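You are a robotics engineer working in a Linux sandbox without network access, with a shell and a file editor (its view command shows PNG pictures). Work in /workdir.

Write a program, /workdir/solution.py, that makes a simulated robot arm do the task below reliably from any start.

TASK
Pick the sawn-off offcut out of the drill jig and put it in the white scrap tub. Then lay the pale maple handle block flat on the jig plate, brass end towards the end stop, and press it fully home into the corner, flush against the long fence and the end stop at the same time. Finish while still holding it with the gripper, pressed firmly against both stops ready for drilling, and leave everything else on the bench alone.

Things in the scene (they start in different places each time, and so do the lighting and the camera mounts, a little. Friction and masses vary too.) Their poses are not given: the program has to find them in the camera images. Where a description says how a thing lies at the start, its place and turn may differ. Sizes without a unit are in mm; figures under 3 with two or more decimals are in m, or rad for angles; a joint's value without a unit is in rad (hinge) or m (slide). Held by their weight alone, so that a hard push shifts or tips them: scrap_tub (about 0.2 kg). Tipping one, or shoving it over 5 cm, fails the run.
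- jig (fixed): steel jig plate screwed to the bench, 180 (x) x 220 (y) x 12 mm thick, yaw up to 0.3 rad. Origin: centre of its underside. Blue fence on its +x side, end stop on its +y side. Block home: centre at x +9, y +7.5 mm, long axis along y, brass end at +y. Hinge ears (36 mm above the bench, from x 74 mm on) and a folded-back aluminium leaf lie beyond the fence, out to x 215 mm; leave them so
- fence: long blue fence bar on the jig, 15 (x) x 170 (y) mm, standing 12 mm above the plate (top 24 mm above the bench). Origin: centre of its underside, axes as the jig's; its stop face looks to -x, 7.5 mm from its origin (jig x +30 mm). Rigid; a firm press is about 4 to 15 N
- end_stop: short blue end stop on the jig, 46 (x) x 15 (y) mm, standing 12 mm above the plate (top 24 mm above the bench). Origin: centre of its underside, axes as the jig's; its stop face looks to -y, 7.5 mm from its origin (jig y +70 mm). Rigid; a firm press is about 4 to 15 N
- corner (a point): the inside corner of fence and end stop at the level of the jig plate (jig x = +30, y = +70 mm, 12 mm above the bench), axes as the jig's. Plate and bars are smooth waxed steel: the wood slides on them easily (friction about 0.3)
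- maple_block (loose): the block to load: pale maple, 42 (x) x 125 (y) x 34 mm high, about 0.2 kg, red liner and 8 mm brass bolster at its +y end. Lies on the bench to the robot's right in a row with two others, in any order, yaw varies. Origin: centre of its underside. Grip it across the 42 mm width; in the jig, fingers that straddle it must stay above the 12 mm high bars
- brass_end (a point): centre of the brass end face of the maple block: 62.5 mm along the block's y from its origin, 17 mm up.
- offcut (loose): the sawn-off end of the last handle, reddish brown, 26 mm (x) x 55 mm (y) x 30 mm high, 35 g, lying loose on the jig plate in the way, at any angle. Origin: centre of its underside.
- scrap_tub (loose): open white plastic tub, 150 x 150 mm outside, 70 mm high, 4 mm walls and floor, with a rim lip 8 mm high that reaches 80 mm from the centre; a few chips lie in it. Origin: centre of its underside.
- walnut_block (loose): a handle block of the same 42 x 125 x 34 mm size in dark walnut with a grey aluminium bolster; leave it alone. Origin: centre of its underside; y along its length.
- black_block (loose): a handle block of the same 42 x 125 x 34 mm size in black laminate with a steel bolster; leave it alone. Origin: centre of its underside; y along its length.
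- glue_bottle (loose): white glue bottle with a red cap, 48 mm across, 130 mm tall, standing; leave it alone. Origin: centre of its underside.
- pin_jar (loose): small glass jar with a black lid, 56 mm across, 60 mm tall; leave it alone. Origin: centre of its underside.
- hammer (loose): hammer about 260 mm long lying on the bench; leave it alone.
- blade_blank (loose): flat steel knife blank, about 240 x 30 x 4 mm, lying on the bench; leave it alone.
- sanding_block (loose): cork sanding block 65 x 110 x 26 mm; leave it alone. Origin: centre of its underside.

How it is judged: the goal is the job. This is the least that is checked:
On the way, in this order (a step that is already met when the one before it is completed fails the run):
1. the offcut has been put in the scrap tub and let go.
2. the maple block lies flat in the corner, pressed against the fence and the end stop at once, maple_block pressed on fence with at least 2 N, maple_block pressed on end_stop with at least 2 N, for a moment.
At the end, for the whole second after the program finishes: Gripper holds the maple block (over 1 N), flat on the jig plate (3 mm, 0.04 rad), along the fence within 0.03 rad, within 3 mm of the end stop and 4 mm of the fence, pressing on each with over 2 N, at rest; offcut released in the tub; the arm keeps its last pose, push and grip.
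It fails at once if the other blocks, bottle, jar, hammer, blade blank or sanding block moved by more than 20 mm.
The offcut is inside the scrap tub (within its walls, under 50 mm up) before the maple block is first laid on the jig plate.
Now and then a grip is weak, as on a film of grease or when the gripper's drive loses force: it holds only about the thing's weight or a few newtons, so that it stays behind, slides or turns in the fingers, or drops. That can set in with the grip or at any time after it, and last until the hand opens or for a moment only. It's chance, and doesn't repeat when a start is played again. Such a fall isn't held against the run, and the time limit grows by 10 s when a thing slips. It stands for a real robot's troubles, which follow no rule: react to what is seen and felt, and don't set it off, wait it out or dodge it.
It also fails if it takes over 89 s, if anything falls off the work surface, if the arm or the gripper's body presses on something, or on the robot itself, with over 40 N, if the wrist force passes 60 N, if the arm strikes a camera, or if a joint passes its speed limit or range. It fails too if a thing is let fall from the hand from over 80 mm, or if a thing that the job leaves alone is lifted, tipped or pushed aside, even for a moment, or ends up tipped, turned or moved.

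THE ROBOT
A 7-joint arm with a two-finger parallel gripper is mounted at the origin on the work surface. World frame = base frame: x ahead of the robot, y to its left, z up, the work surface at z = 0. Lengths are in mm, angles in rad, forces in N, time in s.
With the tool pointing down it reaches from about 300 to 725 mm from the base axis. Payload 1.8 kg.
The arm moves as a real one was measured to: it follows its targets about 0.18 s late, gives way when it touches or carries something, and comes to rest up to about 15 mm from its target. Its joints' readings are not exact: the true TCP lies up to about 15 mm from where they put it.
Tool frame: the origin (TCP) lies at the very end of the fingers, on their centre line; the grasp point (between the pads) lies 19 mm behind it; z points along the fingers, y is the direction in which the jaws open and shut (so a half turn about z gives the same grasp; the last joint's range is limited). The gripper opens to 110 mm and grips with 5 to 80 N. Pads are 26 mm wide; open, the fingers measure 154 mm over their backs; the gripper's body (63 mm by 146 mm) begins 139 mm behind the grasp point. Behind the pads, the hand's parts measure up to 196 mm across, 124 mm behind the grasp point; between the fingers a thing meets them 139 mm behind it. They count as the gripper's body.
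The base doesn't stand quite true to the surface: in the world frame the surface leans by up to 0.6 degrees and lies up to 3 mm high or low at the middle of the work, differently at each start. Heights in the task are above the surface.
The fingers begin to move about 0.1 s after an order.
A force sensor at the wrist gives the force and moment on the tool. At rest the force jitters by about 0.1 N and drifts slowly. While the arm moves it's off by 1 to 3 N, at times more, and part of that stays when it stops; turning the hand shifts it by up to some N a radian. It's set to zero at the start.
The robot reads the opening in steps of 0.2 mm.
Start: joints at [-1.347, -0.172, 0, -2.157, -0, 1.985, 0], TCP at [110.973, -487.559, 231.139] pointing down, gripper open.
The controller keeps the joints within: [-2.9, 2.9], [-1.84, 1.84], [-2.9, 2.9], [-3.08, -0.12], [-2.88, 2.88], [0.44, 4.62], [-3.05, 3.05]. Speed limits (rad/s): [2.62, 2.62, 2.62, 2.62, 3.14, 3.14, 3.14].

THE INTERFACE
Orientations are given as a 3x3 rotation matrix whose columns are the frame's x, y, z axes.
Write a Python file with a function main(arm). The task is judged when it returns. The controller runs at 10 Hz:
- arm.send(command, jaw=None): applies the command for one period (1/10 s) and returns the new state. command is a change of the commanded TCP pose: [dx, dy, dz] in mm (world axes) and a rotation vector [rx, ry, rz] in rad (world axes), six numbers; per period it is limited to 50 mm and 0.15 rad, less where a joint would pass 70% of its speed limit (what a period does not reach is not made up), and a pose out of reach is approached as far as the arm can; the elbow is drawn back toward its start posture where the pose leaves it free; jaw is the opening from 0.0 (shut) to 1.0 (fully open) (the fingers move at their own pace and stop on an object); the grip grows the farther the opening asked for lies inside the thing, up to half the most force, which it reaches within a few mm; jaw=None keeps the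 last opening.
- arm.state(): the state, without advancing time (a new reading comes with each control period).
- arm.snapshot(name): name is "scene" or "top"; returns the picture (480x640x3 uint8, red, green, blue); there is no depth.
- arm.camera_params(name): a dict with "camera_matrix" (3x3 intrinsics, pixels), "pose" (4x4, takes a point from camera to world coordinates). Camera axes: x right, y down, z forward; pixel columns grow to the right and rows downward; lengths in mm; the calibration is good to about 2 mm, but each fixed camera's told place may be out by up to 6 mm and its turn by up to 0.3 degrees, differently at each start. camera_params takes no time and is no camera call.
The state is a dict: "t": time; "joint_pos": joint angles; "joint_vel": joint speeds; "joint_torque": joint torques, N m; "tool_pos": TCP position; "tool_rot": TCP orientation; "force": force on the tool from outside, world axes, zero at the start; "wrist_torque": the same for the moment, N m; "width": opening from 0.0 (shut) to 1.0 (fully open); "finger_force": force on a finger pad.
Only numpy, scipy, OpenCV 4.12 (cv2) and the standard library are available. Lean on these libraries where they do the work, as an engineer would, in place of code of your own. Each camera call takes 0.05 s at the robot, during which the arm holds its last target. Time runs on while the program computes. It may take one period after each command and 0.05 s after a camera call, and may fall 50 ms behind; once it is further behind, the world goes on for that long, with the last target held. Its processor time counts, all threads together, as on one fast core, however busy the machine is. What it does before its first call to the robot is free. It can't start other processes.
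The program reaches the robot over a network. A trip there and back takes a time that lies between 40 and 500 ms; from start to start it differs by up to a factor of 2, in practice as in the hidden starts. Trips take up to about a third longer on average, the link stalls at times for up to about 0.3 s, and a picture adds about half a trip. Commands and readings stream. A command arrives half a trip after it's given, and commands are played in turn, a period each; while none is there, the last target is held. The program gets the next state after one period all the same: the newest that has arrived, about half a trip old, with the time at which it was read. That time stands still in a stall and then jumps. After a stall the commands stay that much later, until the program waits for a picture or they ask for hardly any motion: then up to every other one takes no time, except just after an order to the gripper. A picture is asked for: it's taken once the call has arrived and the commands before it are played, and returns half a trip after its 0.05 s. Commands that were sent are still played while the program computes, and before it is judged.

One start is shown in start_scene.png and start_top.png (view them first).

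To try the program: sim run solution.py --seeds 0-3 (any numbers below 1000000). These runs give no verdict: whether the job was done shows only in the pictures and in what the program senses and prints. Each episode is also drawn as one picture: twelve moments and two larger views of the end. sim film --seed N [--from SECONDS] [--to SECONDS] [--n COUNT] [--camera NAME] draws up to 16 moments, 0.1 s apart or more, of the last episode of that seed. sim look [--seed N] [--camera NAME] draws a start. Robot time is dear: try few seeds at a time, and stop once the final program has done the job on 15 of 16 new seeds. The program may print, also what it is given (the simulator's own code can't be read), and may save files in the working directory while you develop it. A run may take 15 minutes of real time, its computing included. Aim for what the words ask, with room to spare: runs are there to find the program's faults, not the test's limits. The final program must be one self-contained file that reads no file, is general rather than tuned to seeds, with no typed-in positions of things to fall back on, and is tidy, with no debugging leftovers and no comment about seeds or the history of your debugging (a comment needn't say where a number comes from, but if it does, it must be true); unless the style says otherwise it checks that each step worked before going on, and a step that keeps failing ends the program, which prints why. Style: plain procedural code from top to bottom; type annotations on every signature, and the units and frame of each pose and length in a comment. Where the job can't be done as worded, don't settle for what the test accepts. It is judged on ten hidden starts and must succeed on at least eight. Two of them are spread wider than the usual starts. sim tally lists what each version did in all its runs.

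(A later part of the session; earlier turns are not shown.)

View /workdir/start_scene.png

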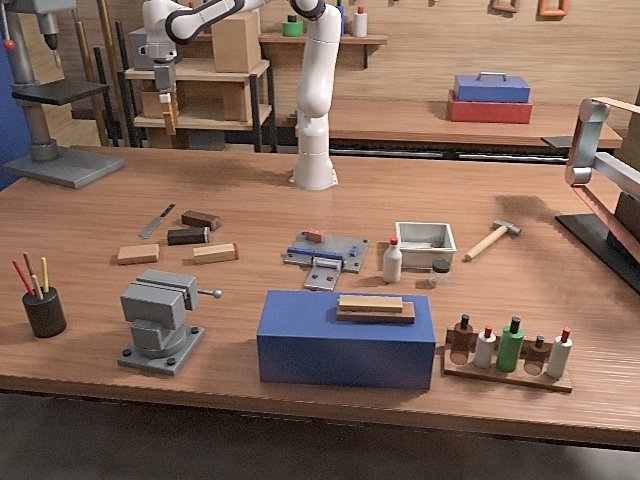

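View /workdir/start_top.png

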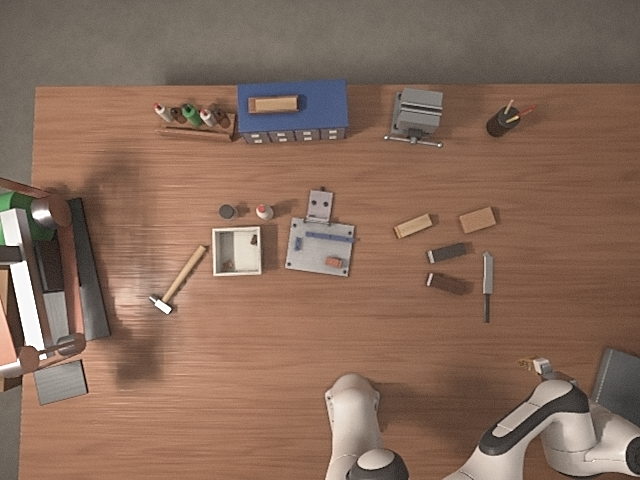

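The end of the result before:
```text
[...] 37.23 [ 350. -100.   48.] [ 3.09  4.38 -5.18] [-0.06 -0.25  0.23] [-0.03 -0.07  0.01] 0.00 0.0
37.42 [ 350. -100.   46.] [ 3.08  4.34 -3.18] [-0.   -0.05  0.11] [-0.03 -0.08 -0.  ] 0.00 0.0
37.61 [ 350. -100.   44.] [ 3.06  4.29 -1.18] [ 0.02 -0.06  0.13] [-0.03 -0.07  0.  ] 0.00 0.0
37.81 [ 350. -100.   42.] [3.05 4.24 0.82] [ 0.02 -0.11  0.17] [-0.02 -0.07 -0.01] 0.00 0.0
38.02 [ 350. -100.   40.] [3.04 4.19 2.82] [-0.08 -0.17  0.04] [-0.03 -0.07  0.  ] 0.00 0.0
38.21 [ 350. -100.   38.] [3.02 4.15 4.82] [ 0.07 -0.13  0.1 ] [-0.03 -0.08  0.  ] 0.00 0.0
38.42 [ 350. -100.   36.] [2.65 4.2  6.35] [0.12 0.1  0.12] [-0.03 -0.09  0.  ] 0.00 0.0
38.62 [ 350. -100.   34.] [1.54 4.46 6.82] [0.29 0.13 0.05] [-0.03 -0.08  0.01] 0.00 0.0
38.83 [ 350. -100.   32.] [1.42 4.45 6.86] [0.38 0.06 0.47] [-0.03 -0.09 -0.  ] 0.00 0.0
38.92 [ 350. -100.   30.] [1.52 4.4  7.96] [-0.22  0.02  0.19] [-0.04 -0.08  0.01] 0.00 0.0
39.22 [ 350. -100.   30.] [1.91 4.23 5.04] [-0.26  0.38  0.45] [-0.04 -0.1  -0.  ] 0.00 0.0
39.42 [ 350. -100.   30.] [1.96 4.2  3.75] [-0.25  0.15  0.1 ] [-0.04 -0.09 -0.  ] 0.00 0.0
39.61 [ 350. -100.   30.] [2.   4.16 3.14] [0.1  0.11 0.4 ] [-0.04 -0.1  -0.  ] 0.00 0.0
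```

```bash
cd /workdir; cat > v0.py <<'E'
import pickle,cv2,numpy as np
def rect(img,c,z,x0=230,x1=850,y0=-620,y1=620,s=2.):
    M=c['camera_matrix']@np.linalg.inv(c['pose'])[:3]
    H=M@np.array([[0,-s,x1],[-s,0,y1],[0,0,z],[0,0,1]])
    return cv2.warpPerspective(img,H,(int((y1-y0)/s),int((x1-x0)/s)),flags=cv2.INTER_CUBIC|cv2.WARP_INVERSE_MAP)
rows=[]
for i in (0,1,3,5,6,7):
    d=pickle.load(open(f'data/s{i}.pkl','rb'))
    im=np.mean(d['top'][:2],0).astype(np.float32)
    r=rect(im,d['top_p'],30)
    L=np.log(np.maximum(r,5)); L=cv2.GaussianBlur(L,(0,0),1)
    med=np.median(L.reshape(-1,3),0);print(np.exp(med))
    L=L-med
    rg=L[...,0]-L[...,1]; gb=L[...,1]-L[...,2]
    g=lambda a,k:cv2.cvtColor(np.clip(128+a*k,0,255).astype(np.uint8),cv2.COLOR_GRAY2BGR)
    rows.append(np.hstack([np.clip(r,0,255).astype(np.uint8)[...,::-1],g(rg,500),g(gb,500)]))
cv2.imwrite('pics/v.png',np.vstack(rows))
d=pickle.load(open(f'data/s3.pkl','rb'));im=np.mean(d['top'],0).astype(np.float32)
a=rect(im,d['top_p'],20,350,800,-500,300,.5)
cv2.imwrite('pics/v2.png',a[...,::-1])
E
python3 v0.py
```

View /workdir/pics/v.png

View /workdir/pics/v2.png

```text
[146.60095 107.41928  84.67649]
[160.79536 115.57029  91.78603]
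[156.03023  118.574135  95.77842 ]
[152.83603 114.25479  91.13826]
[150.22585 109.71588  83.54955]
[163.48282  122.392235 100.15271 ]
[ WARN:0@0.214] global loadsave.cpp:1063 imwrite_ Unsupported depth image for selected encoder is fallbacked to CV_8U.
```

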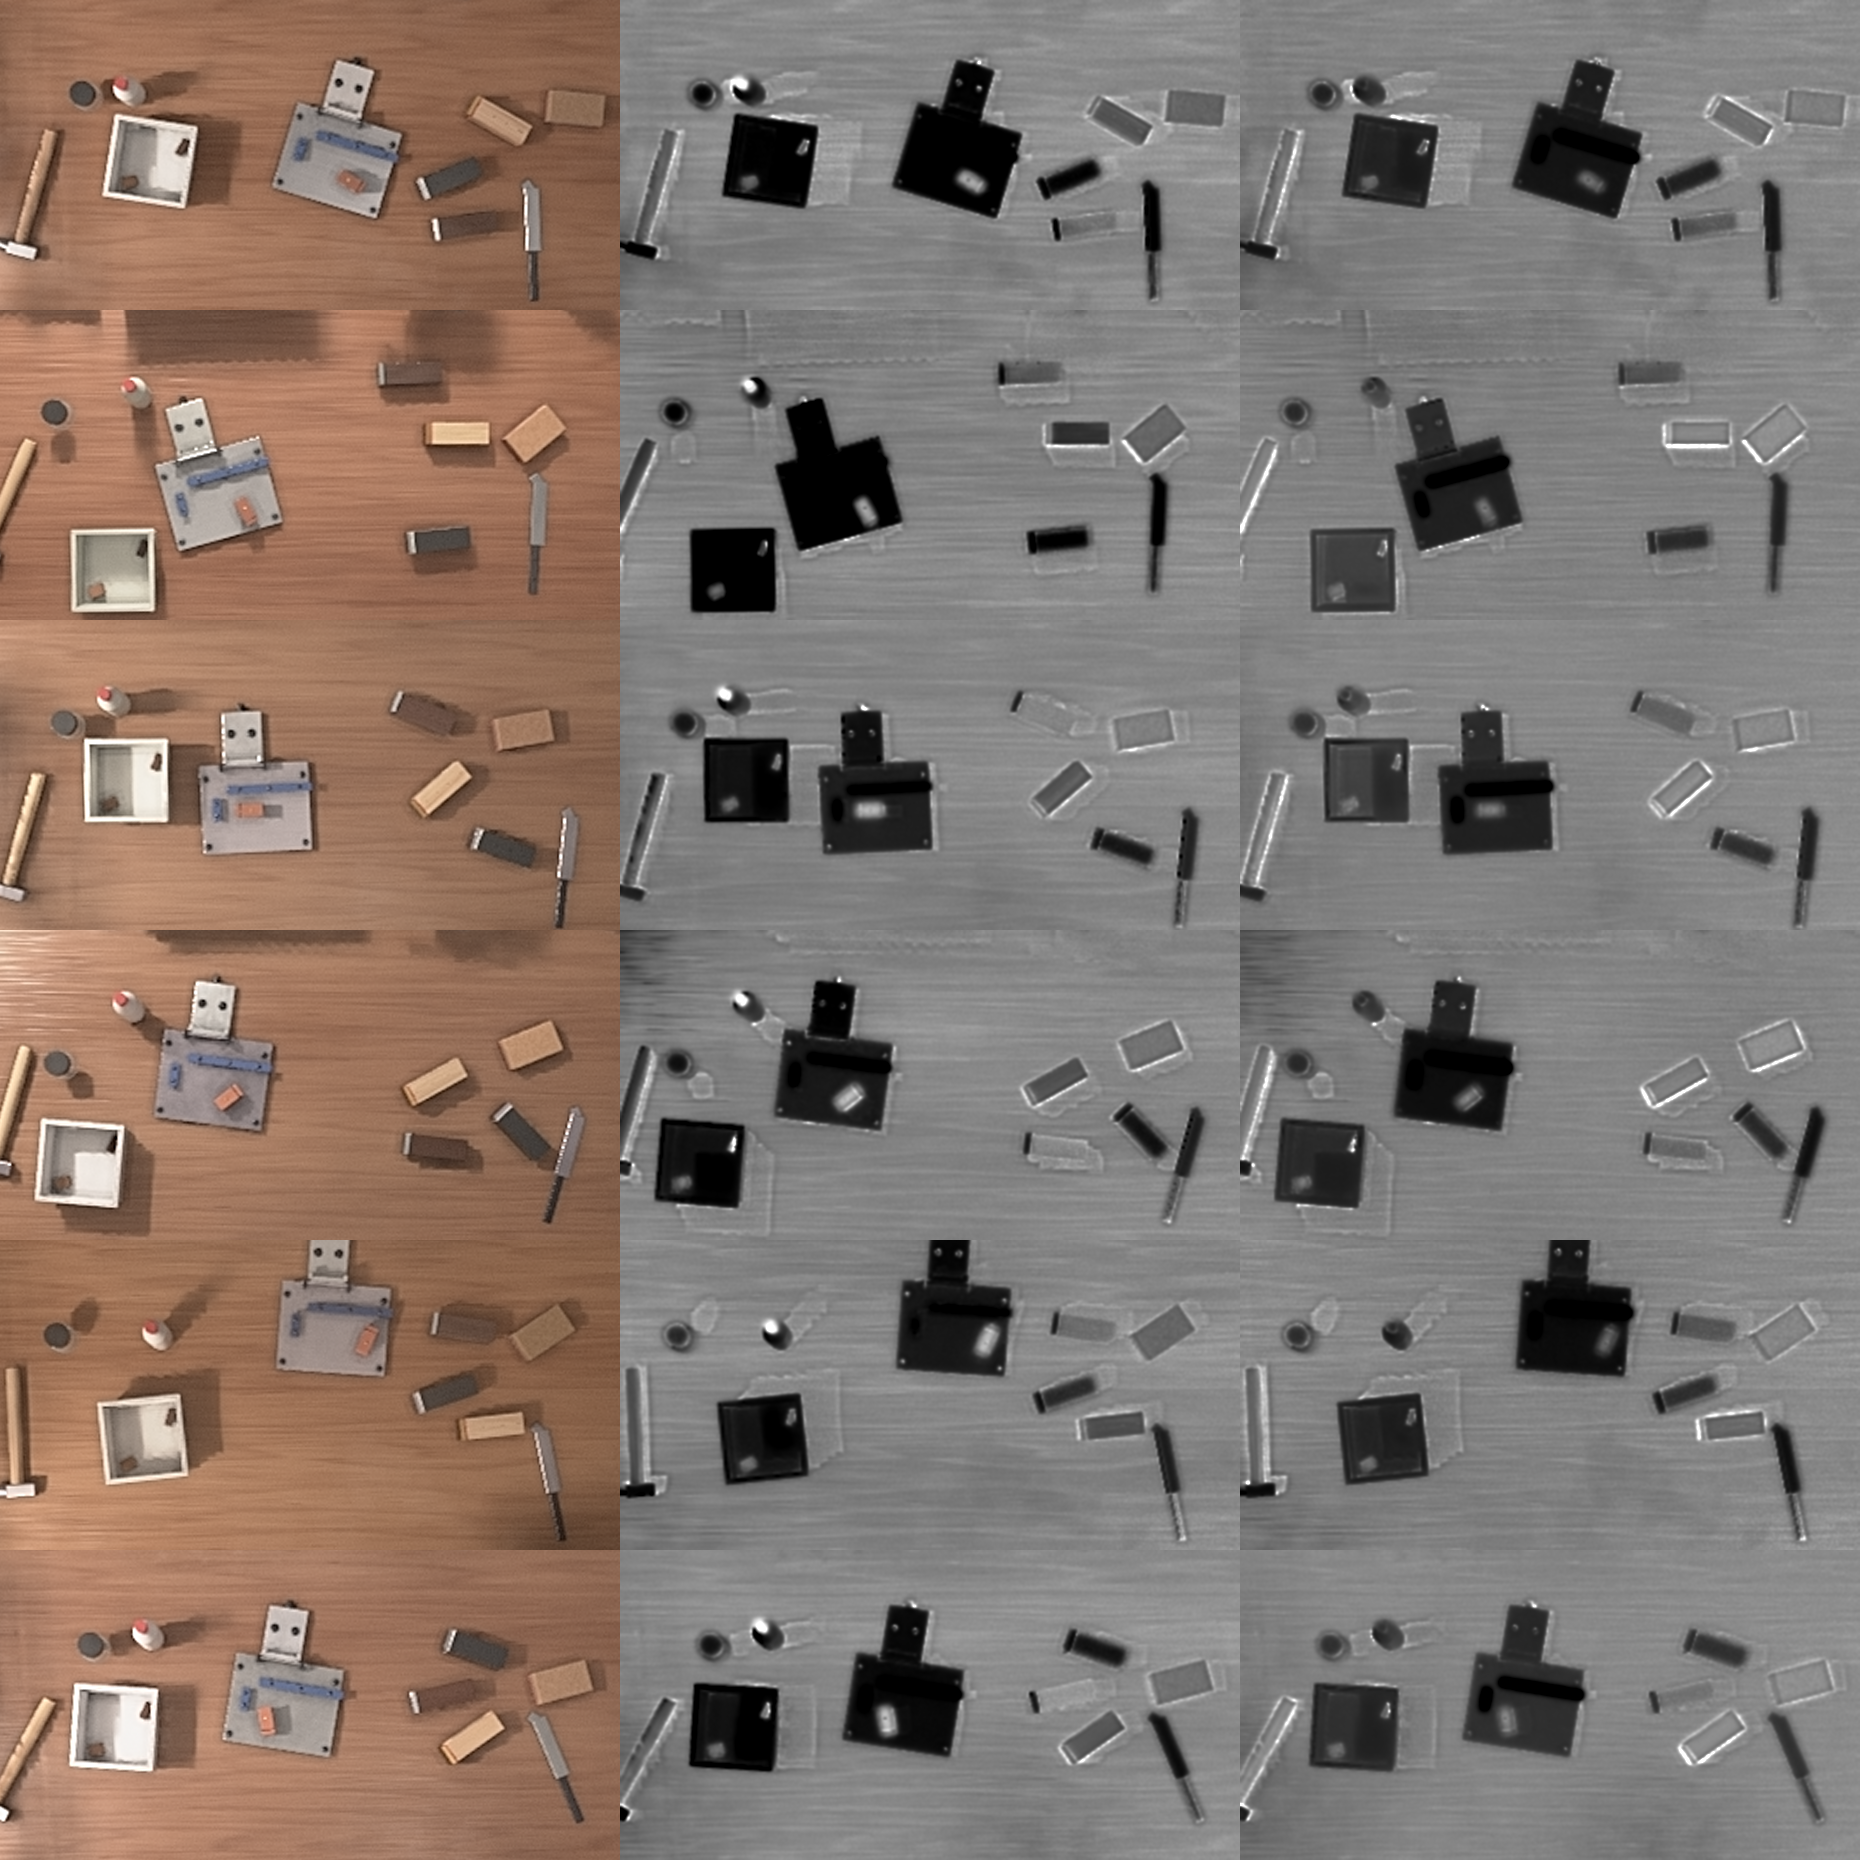

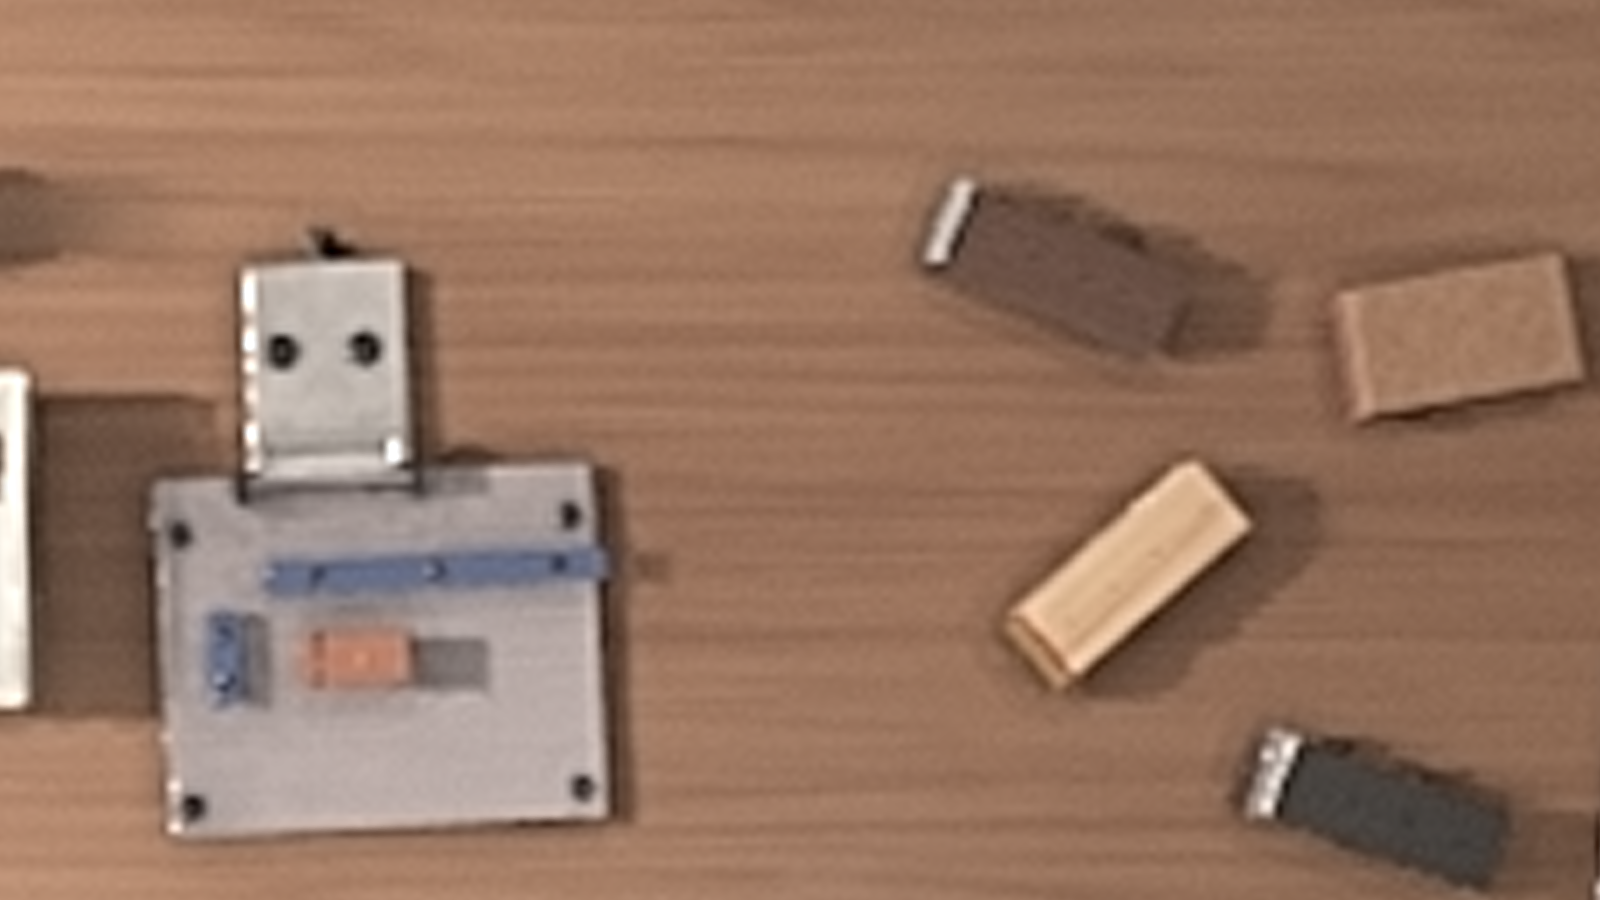

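```bash
cd /workdir; cat > vis.py <<'E'
from typing import Any
import cv2
import numpy as np
from scipy.ndimage import map_coordinates
from scipy.optimize import minimize
from scipy.spatial.transform import Rotation

Array = np.ndarray
Box = tuple[float, float, float, float]
PLATE = (0.0, 0.0, 180.0, 220.0)
FENCE = (37.5, -30.0, 15.0, 170.0)
RIM = (0.0, 0.0, 160.0, 160.0)
BLOCK = (0.0, 0.0, 42.0, 125.0)
OFFCUT = (0.0, 0.0, 26.0, 55.0)
PLATE_TOP, BAR_TOP, RIM_TOP, BLOCK_HEIGHT, OFFCUT_HEIGHT = 12.0, 24.0, 70.0, 34.0, 30.0
CELL = 2.5
GRID = np.stack(np.meshgrid(np.arange(150.0, 860.0, CELL), np.arange(-640.0, 680.0, CELL)), axis=-1)

def turn(yaw: float) -> Array:
    return Rotation.from_euler("z", yaw).as_matrix()
def to_world(pose: Array, points: Array) -> Array:
    return np.asarray(points) @ turn(pose[2])[:2, :2].T + pose[:2]
def to_local(pose: Array, points: Array) -> Array:
    return (np.asarray(points) - pose[:2]) @ turn(pose[2])[:2, :2]
def inside(points: Array, box: Box, margin: float = 0.0) -> Array:
    return np.all(np.abs(points - box[:2]) <= np.array(box[2:]) / 2 + margin, axis=-1)

def plan_view(picture: Array, camera: dict, height: float) -> Array:
    x0, y0 = GRID[0, 0]
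    cell_to_world = np.array([[CELL, 0, x0], [0, CELL, y0], [0, 0, height], [0, 0, 1]])
    homography = camera["camera_matrix"] @ np.linalg.inv(camera["pose"])[:3] @ cell_to_world
    return cv2.warpPerspective(picture, homography, GRID.shape[1::-1], flags=cv2.INTER_CUBIC | cv2.WARP_INVERSE_MAP, borderMode=cv2.BORDER_REPLICATE)

def sample(plan: Array, points: Array) -> Array:
    cells = (points - GRID[0, 0]) / CELL
    return map_coordinates(plan, [cells[..., 1], cells[..., 0]], order=1, mode="nearest")

def search_box(plan: Array, box: Box, yaws: Array, region: Array) -> tuple[Array, float]:
    rim = 10.0
    half = int((np.hypot(*box[2:]) / 2 + 1.5 * rim) / CELL)
    ticks = np.arange(-half, half + 1) * CELL
    offsets = np.stack(np.meshgrid(ticks, ticks), axis=-1)
    best, best_contrast = np.zeros(3), -np.inf
    for yaw in yaws:
        local = to_local(np.array([0, 0, yaw]), offsets) + box[:2]
        body = inside(local, box)
        around = inside(local, box, rim) & ~body
        response = cv2.filter2D(plan, -1, (body / body.sum() - around / around.sum()).astype(np.float32))
        _, contrast, _, (column, row) = cv2.minMaxLoc(response, region.astype(np.uint8))
        if contrast > best_contrast:
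            best, best_contrast = np.r_[to_world(np.r_[GRID[row, column], yaw], -np.array(box[:2])), yaw], contrast
    return best, best_contrast

def outline(box: Box, grow: float) -> Array:
    centre, half = np.array(box[:2]), np.array(box[2:]) / 2
    xs, ys = (np.linspace(3 - h, h - 3, int(h)) for h in half)
    sides = [np.c_[xs, np.full_like(xs, s * (half[1] + grow))] for s in (-1, 1)]
    sides += [np.c_[np.full_like(ys, s * (half[0] + grow)), ys] for s in (-1, 1)]
    return centre + np.vstack(sides)

def fit_outlines(pose: Array, parts: list[tuple[Array, Box]]) -> Array:
    edges = [(cv2.GaussianBlur(plan, (0, 0), 0.8), outline(box, -3.0), outline(box, 3.0)) for plan, box in parts]
    scale = np.array([1.0, 1.0, 0.015])
    def cost(change: Array) -> float:
        trial = pose + change * scale
        return sum(np.sum(sample(plan, to_world(trial, outer)) - sample(plan, to_world(trial, inner))) for plan, inner, outer in edges)
    result = minimize(cost, np.zeros(3), method="Nelder-Mead", options={"initial_simplex": np.vstack([np.zeros(3), 2 * np.eye(3)]), "xatol": 0.05, "fatol": 1e9})
    return pose + result.x * scale

def tint(plan: Array, more: int, less: int) -> Array:
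    return (plan[..., more] - plan[..., less]) / (cv2.GaussianBlur(plan.mean(axis=2), (0, 0), 1.0) + 20)
RED,GREEN,BLUE=0,1,2

def find_jig(picture, camera):
    blue = tint(plan_view(picture, camera, BAR_TOP - 3), BLUE, RED)
    grey = tint(plan_view(picture, camera, PLATE_TOP), BLUE, RED)
    bars = np.maximum(blue - (np.median(blue) + 0.45), 0)
    pose, c = search_box(bars, FENCE, np.arange(-0.6, 0.61, 0.05), GRID[..., 0] < 800)
    pose = fit_outlines(pose, [(np.minimum(grey, np.median(grey)+0.5), PLATE), (bars, FENCE)])
    return pose, c, fit_outlines(pose, [(np.minimum(grey, np.median(grey)+0.5), PLATE)])-pose, to_local(pose,to_world(fit_outlines(pose, [(bars, FENCE)]),FENCE[:2])),fit_outlines(pose, [(bars, FENCE)])[2]-pose[2]

def find_tub(picture, camera, jig):
    plan = plan_view(picture, camera, RIM_TOP)
    white = plan[..., BLUE] / np.median(plan[..., BLUE])
    grey = tint(plan, BLUE, RED)
    region = ~inside(to_local(jig, GRID), (60,0,310,220), 50)
    pose, c = search_box(grey, RIM, np.arange(-0.8, 0.8, 0.1), region)
    return fit_outlines(pose, [(white, RIM)]), c

def find_offcut(picture, camera, region):
    plan = plan_view(picture, camera, PLATE_TOP + OFFCUT_HEIGHT)
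    red = plan[..., RED] - plan[..., GREEN]
    red /= np.median(red)
    pose, c = search_box(red, OFFCUT, np.arange(0, np.pi, 0.15), region)
    return fit_outlines(pose, [(red, OFFCUT)]), c

def find_maple(picture, camera, region):
    plan = plan_view(picture, camera, BLOCK_HEIGHT)
    yellow = plan[..., GREEN] - plan[..., BLUE]
    yellow /= np.median(yellow)
    pose, c = search_box(yellow, BLOCK, np.arange(0, np.pi, 0.1), region)
    p2,c2 = search_box(yellow, BLOCK, np.arange(0, np.pi, 0.1), region&~inside(to_local(pose,GRID),BLOCK,40))
    pose = fit_outlines(pose, [(yellow, BLOCK)])
    return pose, c, c2, plan
E
cat > v1.py <<'E'
from vis import *
import pickle,time
np.set_printoptions(suppress=True,precision=3,linewidth=220)
rows=[]
for i in range(8):
    d=pickle.load(open(f'data/s{i}.pkl','rb'));c=d['top_p']
    im=np.mean(d['top'][:2],0).astype(np.float32);t=time.process_time()
    j=find_jig(im,c);print(i,'jig',j);j=j[0]
    tb=find_tub(im,c,j);o=find_offcut(im,c,inside(to_local(j,GRID),PLATE,-12));m=find_maple(im,c,GRID[...,1]<j[1]+120)
    print('  ',tb,o,to_local(j,o[0][:2]),m[:3],time.process_time()-t)
    ys=np.arange(-75,76,5.);pts=np.stack(np.meshgrid(np.arange(-12,13,3.),ys),-1)
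    for k in range(3): print('    ',sample(m[3][...,k],to_world(m[0],pts)).mean(1).astype(int))
    I=cv2.resize(im[...,::-1],None,fx=3,fy=3,interpolation=cv2.INTER_CUBIC).clip(0,255).astype(np.uint8)
    M=c['camera_matrix']@np.linalg.inv(c['pose'])[:3]
    for p,b,z in ((j,PLATE,12),(j,FENCE,24),(tb[0],RIM,70),(o[0],OFFCUT,42),(m[0],BLOCK,34)):
        w=to_world(p,np.array(b[:2])+np.array([[1,1],[1,-1],[-1,-1],[-1,1]])*b[2:]/2);u=np.c_[w,np.full(4,z),np.ones(4)]@M.T;u=u[:,:2]/u[:,2:]
        cv2.polylines(I,[((u*3+1)*16).astype(np.int32)],True,(0,255,0),1,cv2.LINE_AA,4)
    rows.append(I[480:1020,520:1500])
cv2.imwrite('pics/v.png',np.vstack([np.hstack(rows[i:i+2]) for i in range(0,8,2)]))
E
python3 v1.py
```

View /workdir/pics/v.png

```text
0 jig (array([531.121, -55.624,  -0.292]), 0.1914370357990265, array([-0.283, -0.068, -0.002]), array([ 37.958, -26.797]), np.float64(-0.001728322030869811))
   (array([525.99 , 313.769,  -0.153]), 0.2683301270008087) (array([486.621, -79.649,   2.613]), 0.6184917092323303) [-35.706 -35.812] (array([538.896, -51.791,   2.868]), 0.36050310730934143, 0.28309565782546997) 0.7800379100000001
     [ 82  84  77  90 111 135 149 149 148 149 149 149 150 150 152 152 155 154 153 155 154 155 155 156 157 156 155 155 156 157 162]
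     [ 89  90  79  88 107 129 143 143 142 142 143 143 144 143 146 146 149 147 147 148 148 148 148 149 150 150 148 148 150 150 155]
     [109 110  92  92 106 127 140 140 139 140 140 140 141 141 143 143 146 144 144 145 145 145 145 146 148 147 146 146 147 148 153]
1 jig (array([483.158, 184.129,   0.271]), 0.1759701669216156, array([ 0.194, -0.084,  0.   ]), array([ 37.027, -26.024]), np.float64(-0.002537546719121375))
   (array([333.806, 386.619,   0.015]), 0.27148717641830444) (array([448.606, 128.652,   2.097]), 0.6570329666137695) [-48.16  -44.182] (array([ 603.819, -292.91 ,   -0.008]), 0.5582184791564941, 0.3895948529243469) 0.7665673190000002
     [158 154 147 230 229 224 226 226 225 226 226 227 226 226 226 226 227 226 226 226 226 227 228 230 243 212 169 174 118 134 160]
     [112 108 104 190 191 187 189 189 189 190 189 191 190 190 190 190 191 191 191 191 191 192 194 194 203 165 120 127  75  91 115]
     [ 87  83  74 155 152 146 148 148 147 149 148 150 148 149 148 149 150 149 149 150 150 150 152 153 163 129  85  95  47  66  91]
2 jig (array([624.208,   5.541,  -0.25 ]), 0.183611199259758, array([-0.028, -0.245, -0.001]), array([ 37.455, -26.156]), np.float64(-0.001065309090997557))
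   (array([362.035, 290.697,  -0.108]), 0.28319111466407776) (array([585.504,  30.014,   1.57 ]), 0.7967232465744019) [-43.551  14.149] (array([ 553.142, -212.09 ,    0.284]), 0.38148242235183716, 0.259014755487442) 0.7507091299999997
     [108  88 140 200 192 192 191 193 196 198 199 198 199 203 203 203 203 202 206 206 207 205 207 212 220 172 169 169 115 129 142]
     [ 74  54 103 161 151 150 148 151 154 155 157 156 156 161 160 161 161 160 164 164 165 162 165 168 174 125 123 126  74  87  99]
     [ 54  32  77 130 117 115 113 115 119 120 121 120 120 124 124 125 125 123 127 127 128 126 128 132 139  91  89  94  46  63  74]
3 jig (array([476.04 , 109.428,   0.049]), 0.15298672020435333, array([-0.012, -0.079, -0.001]), array([ 37.528, -27.697]), np.float64(0.001996172271871016))
   (array([528.002, 360.475,   0.   ]), 0.2425849288702011) (array([470.555, 122.45 ,   0.057]), 0.7399855256080627) [-4.837 13.276] (array([482.349, 114.123,   0.058]), 0.5320338010787964, 0.5160965323448181) 0.7795773399999999
     [176 175 177 175 161 158 158 155 150 146 144 138 166 171 171 169 172 168 167 170 154 161 171 172 171 142 115 109  99  97  98]
     [162 162 164 162 149 146 146 144 139 134 129 115 135 133 130 128 131 128 127 131 117 127 144 152 156 130 106 103  99 101 103]
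     [159 159 161 159 146 144 144 142 136 131 125 109 124 120 116 113 116 113 112 117 104 116 135 146 152 127 105 107 112 122 124]
4 jig (array([601.3  , 134.185,  -0.256]), 0.17993758618831635, array([-0.114, -0.178, -0.003]), array([ 37.604, -26.529]), np.float64(0.005220088005288115))
   (array([377.794, 434.876,  -0.011]), 0.2503584325313568) (array([541.516, 111.211,   1.258]), 0.6177781224250793) [-52.027 -37.351] (array([ 462.754, -257.757,    2.793]), 0.30616459250450134, 0.3001335561275482) 0.7502590700000002
     [155 142 110 156 176 154 189 185 183 181 183 181 178 180 177 182 175 181 181 179 180 179 178 177 176 175 177 184 130  87 100]
     [115 104  73 117 133 109 145 144 144 143 144 143 141 143 140 144 138 144 143 142 143 142 140 140 139 138 140 149  99  58  72]
     [ 91  80  46  87 101  79 116 114 113 112 114 113 111 113 110 115 108 115 114 113 114 113 111 110 110 109 112 123  77  40  55]
5 jig (array([552.48 , 195.89 ,  -0.132]), 0.1736743450164795, array([ 0.107, -0.18 , -0.001]), array([ 37.266, -26.84 ]), np.float64(0.0014111652562718568))
   (array([386.305, 450.761,  -0.085]), 0.23791059851646423) (array([515.54 , 162.774,   0.68 ]), 0.8630696535110474) [-32.278 -37.675] (array([ 546.071, -247.066,    0.497]), 0.44128915667533875, 0.3951408267021179) 0.7656317499999998
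     [135 115 147 213 207 206 205 205 206 204 206 206 206 206 206 206 206 207 208 208 208 209 210 212 218 169 202 153  94 126 138]
     [ 99  80 112 178 170 169 169 168 169 168 169 169 169 169 169 169 169 170 171 171 171 172 172 173 174 123 157 113  57  90 101]
     [ 78  58  87 148 138 136 135 135 135 134 135 135 135 135 135 135 134 135 136 136 136 137 137 138 140  88 121  80  31  67  79]
6 jig (array([677.11 , -48.196,  -0.072]), 0.10283602774143219, array([-0.103, -0.071, -0.001]), array([ 37.657, -25.129]), np.float64(-0.0017777115383034309))
   (array([452.063, 327.893,   0.108]), 0.2388039529323578) (array([ 648.272, -110.964,    1.151]), 0.6415187120437622) [-24.252 -64.679] (array([835.274,  25.614,   1.527]), 0.23764067888259888, 0.23331648111343384) 0.7681385789999995
     [145 145 145 146 146 146 146 146 146 146 146 148 149 150 147 150 140 157 154 149 155 150 148 150 153 154 141 120 101 148 150]
     [107 107 108 108 108 108 108 108 108 108 108 110 110 111 108 111 101 118 115 109 115 111 108 111 113 115 106  89  76 129 134]
     [ 82  82  83  83  83  83  83  83  83  83  83  85  85  86  82  86  76  92  89  83  89  85  83  85  88  91  83  70  63 120 128]
7 jig (array([542.861,  53.664,  -0.162]), 0.1811402291059494, array([ 0.004, -0.137,  0.   ]), array([ 37.496, -27.961]), np.float64(-0.00276360641178372))
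   (array([493.789, 384.285,  -0.063]), 0.2389748990535736) (array([508.349,  87.649,   1.747]), 0.9349440336227417) [-39.55   27.962] (array([ 474.671, -321.46 ,    0.612]), 0.5206248760223389, 0.43425390124320984) 0.7671057800000005
     [116 100 153 231 220 218 218 219 219 219 220 219 220 219 220 220 220 219 219 219 219 219 219 221 228 181 231 191  97 136 153]
     [ 85  67 118 192 179 177 177 178 178 178 179 178 179 178 179 179 179 178 178 178 178 177 177 177 179 129 180 146  57  97 113]
     [ 67  47  92 161 145 141 142 142 142 142 143 142 143 142 143 143 143 142 142 142 142 141 142 142 144  91 140 109  28  73  91]
```

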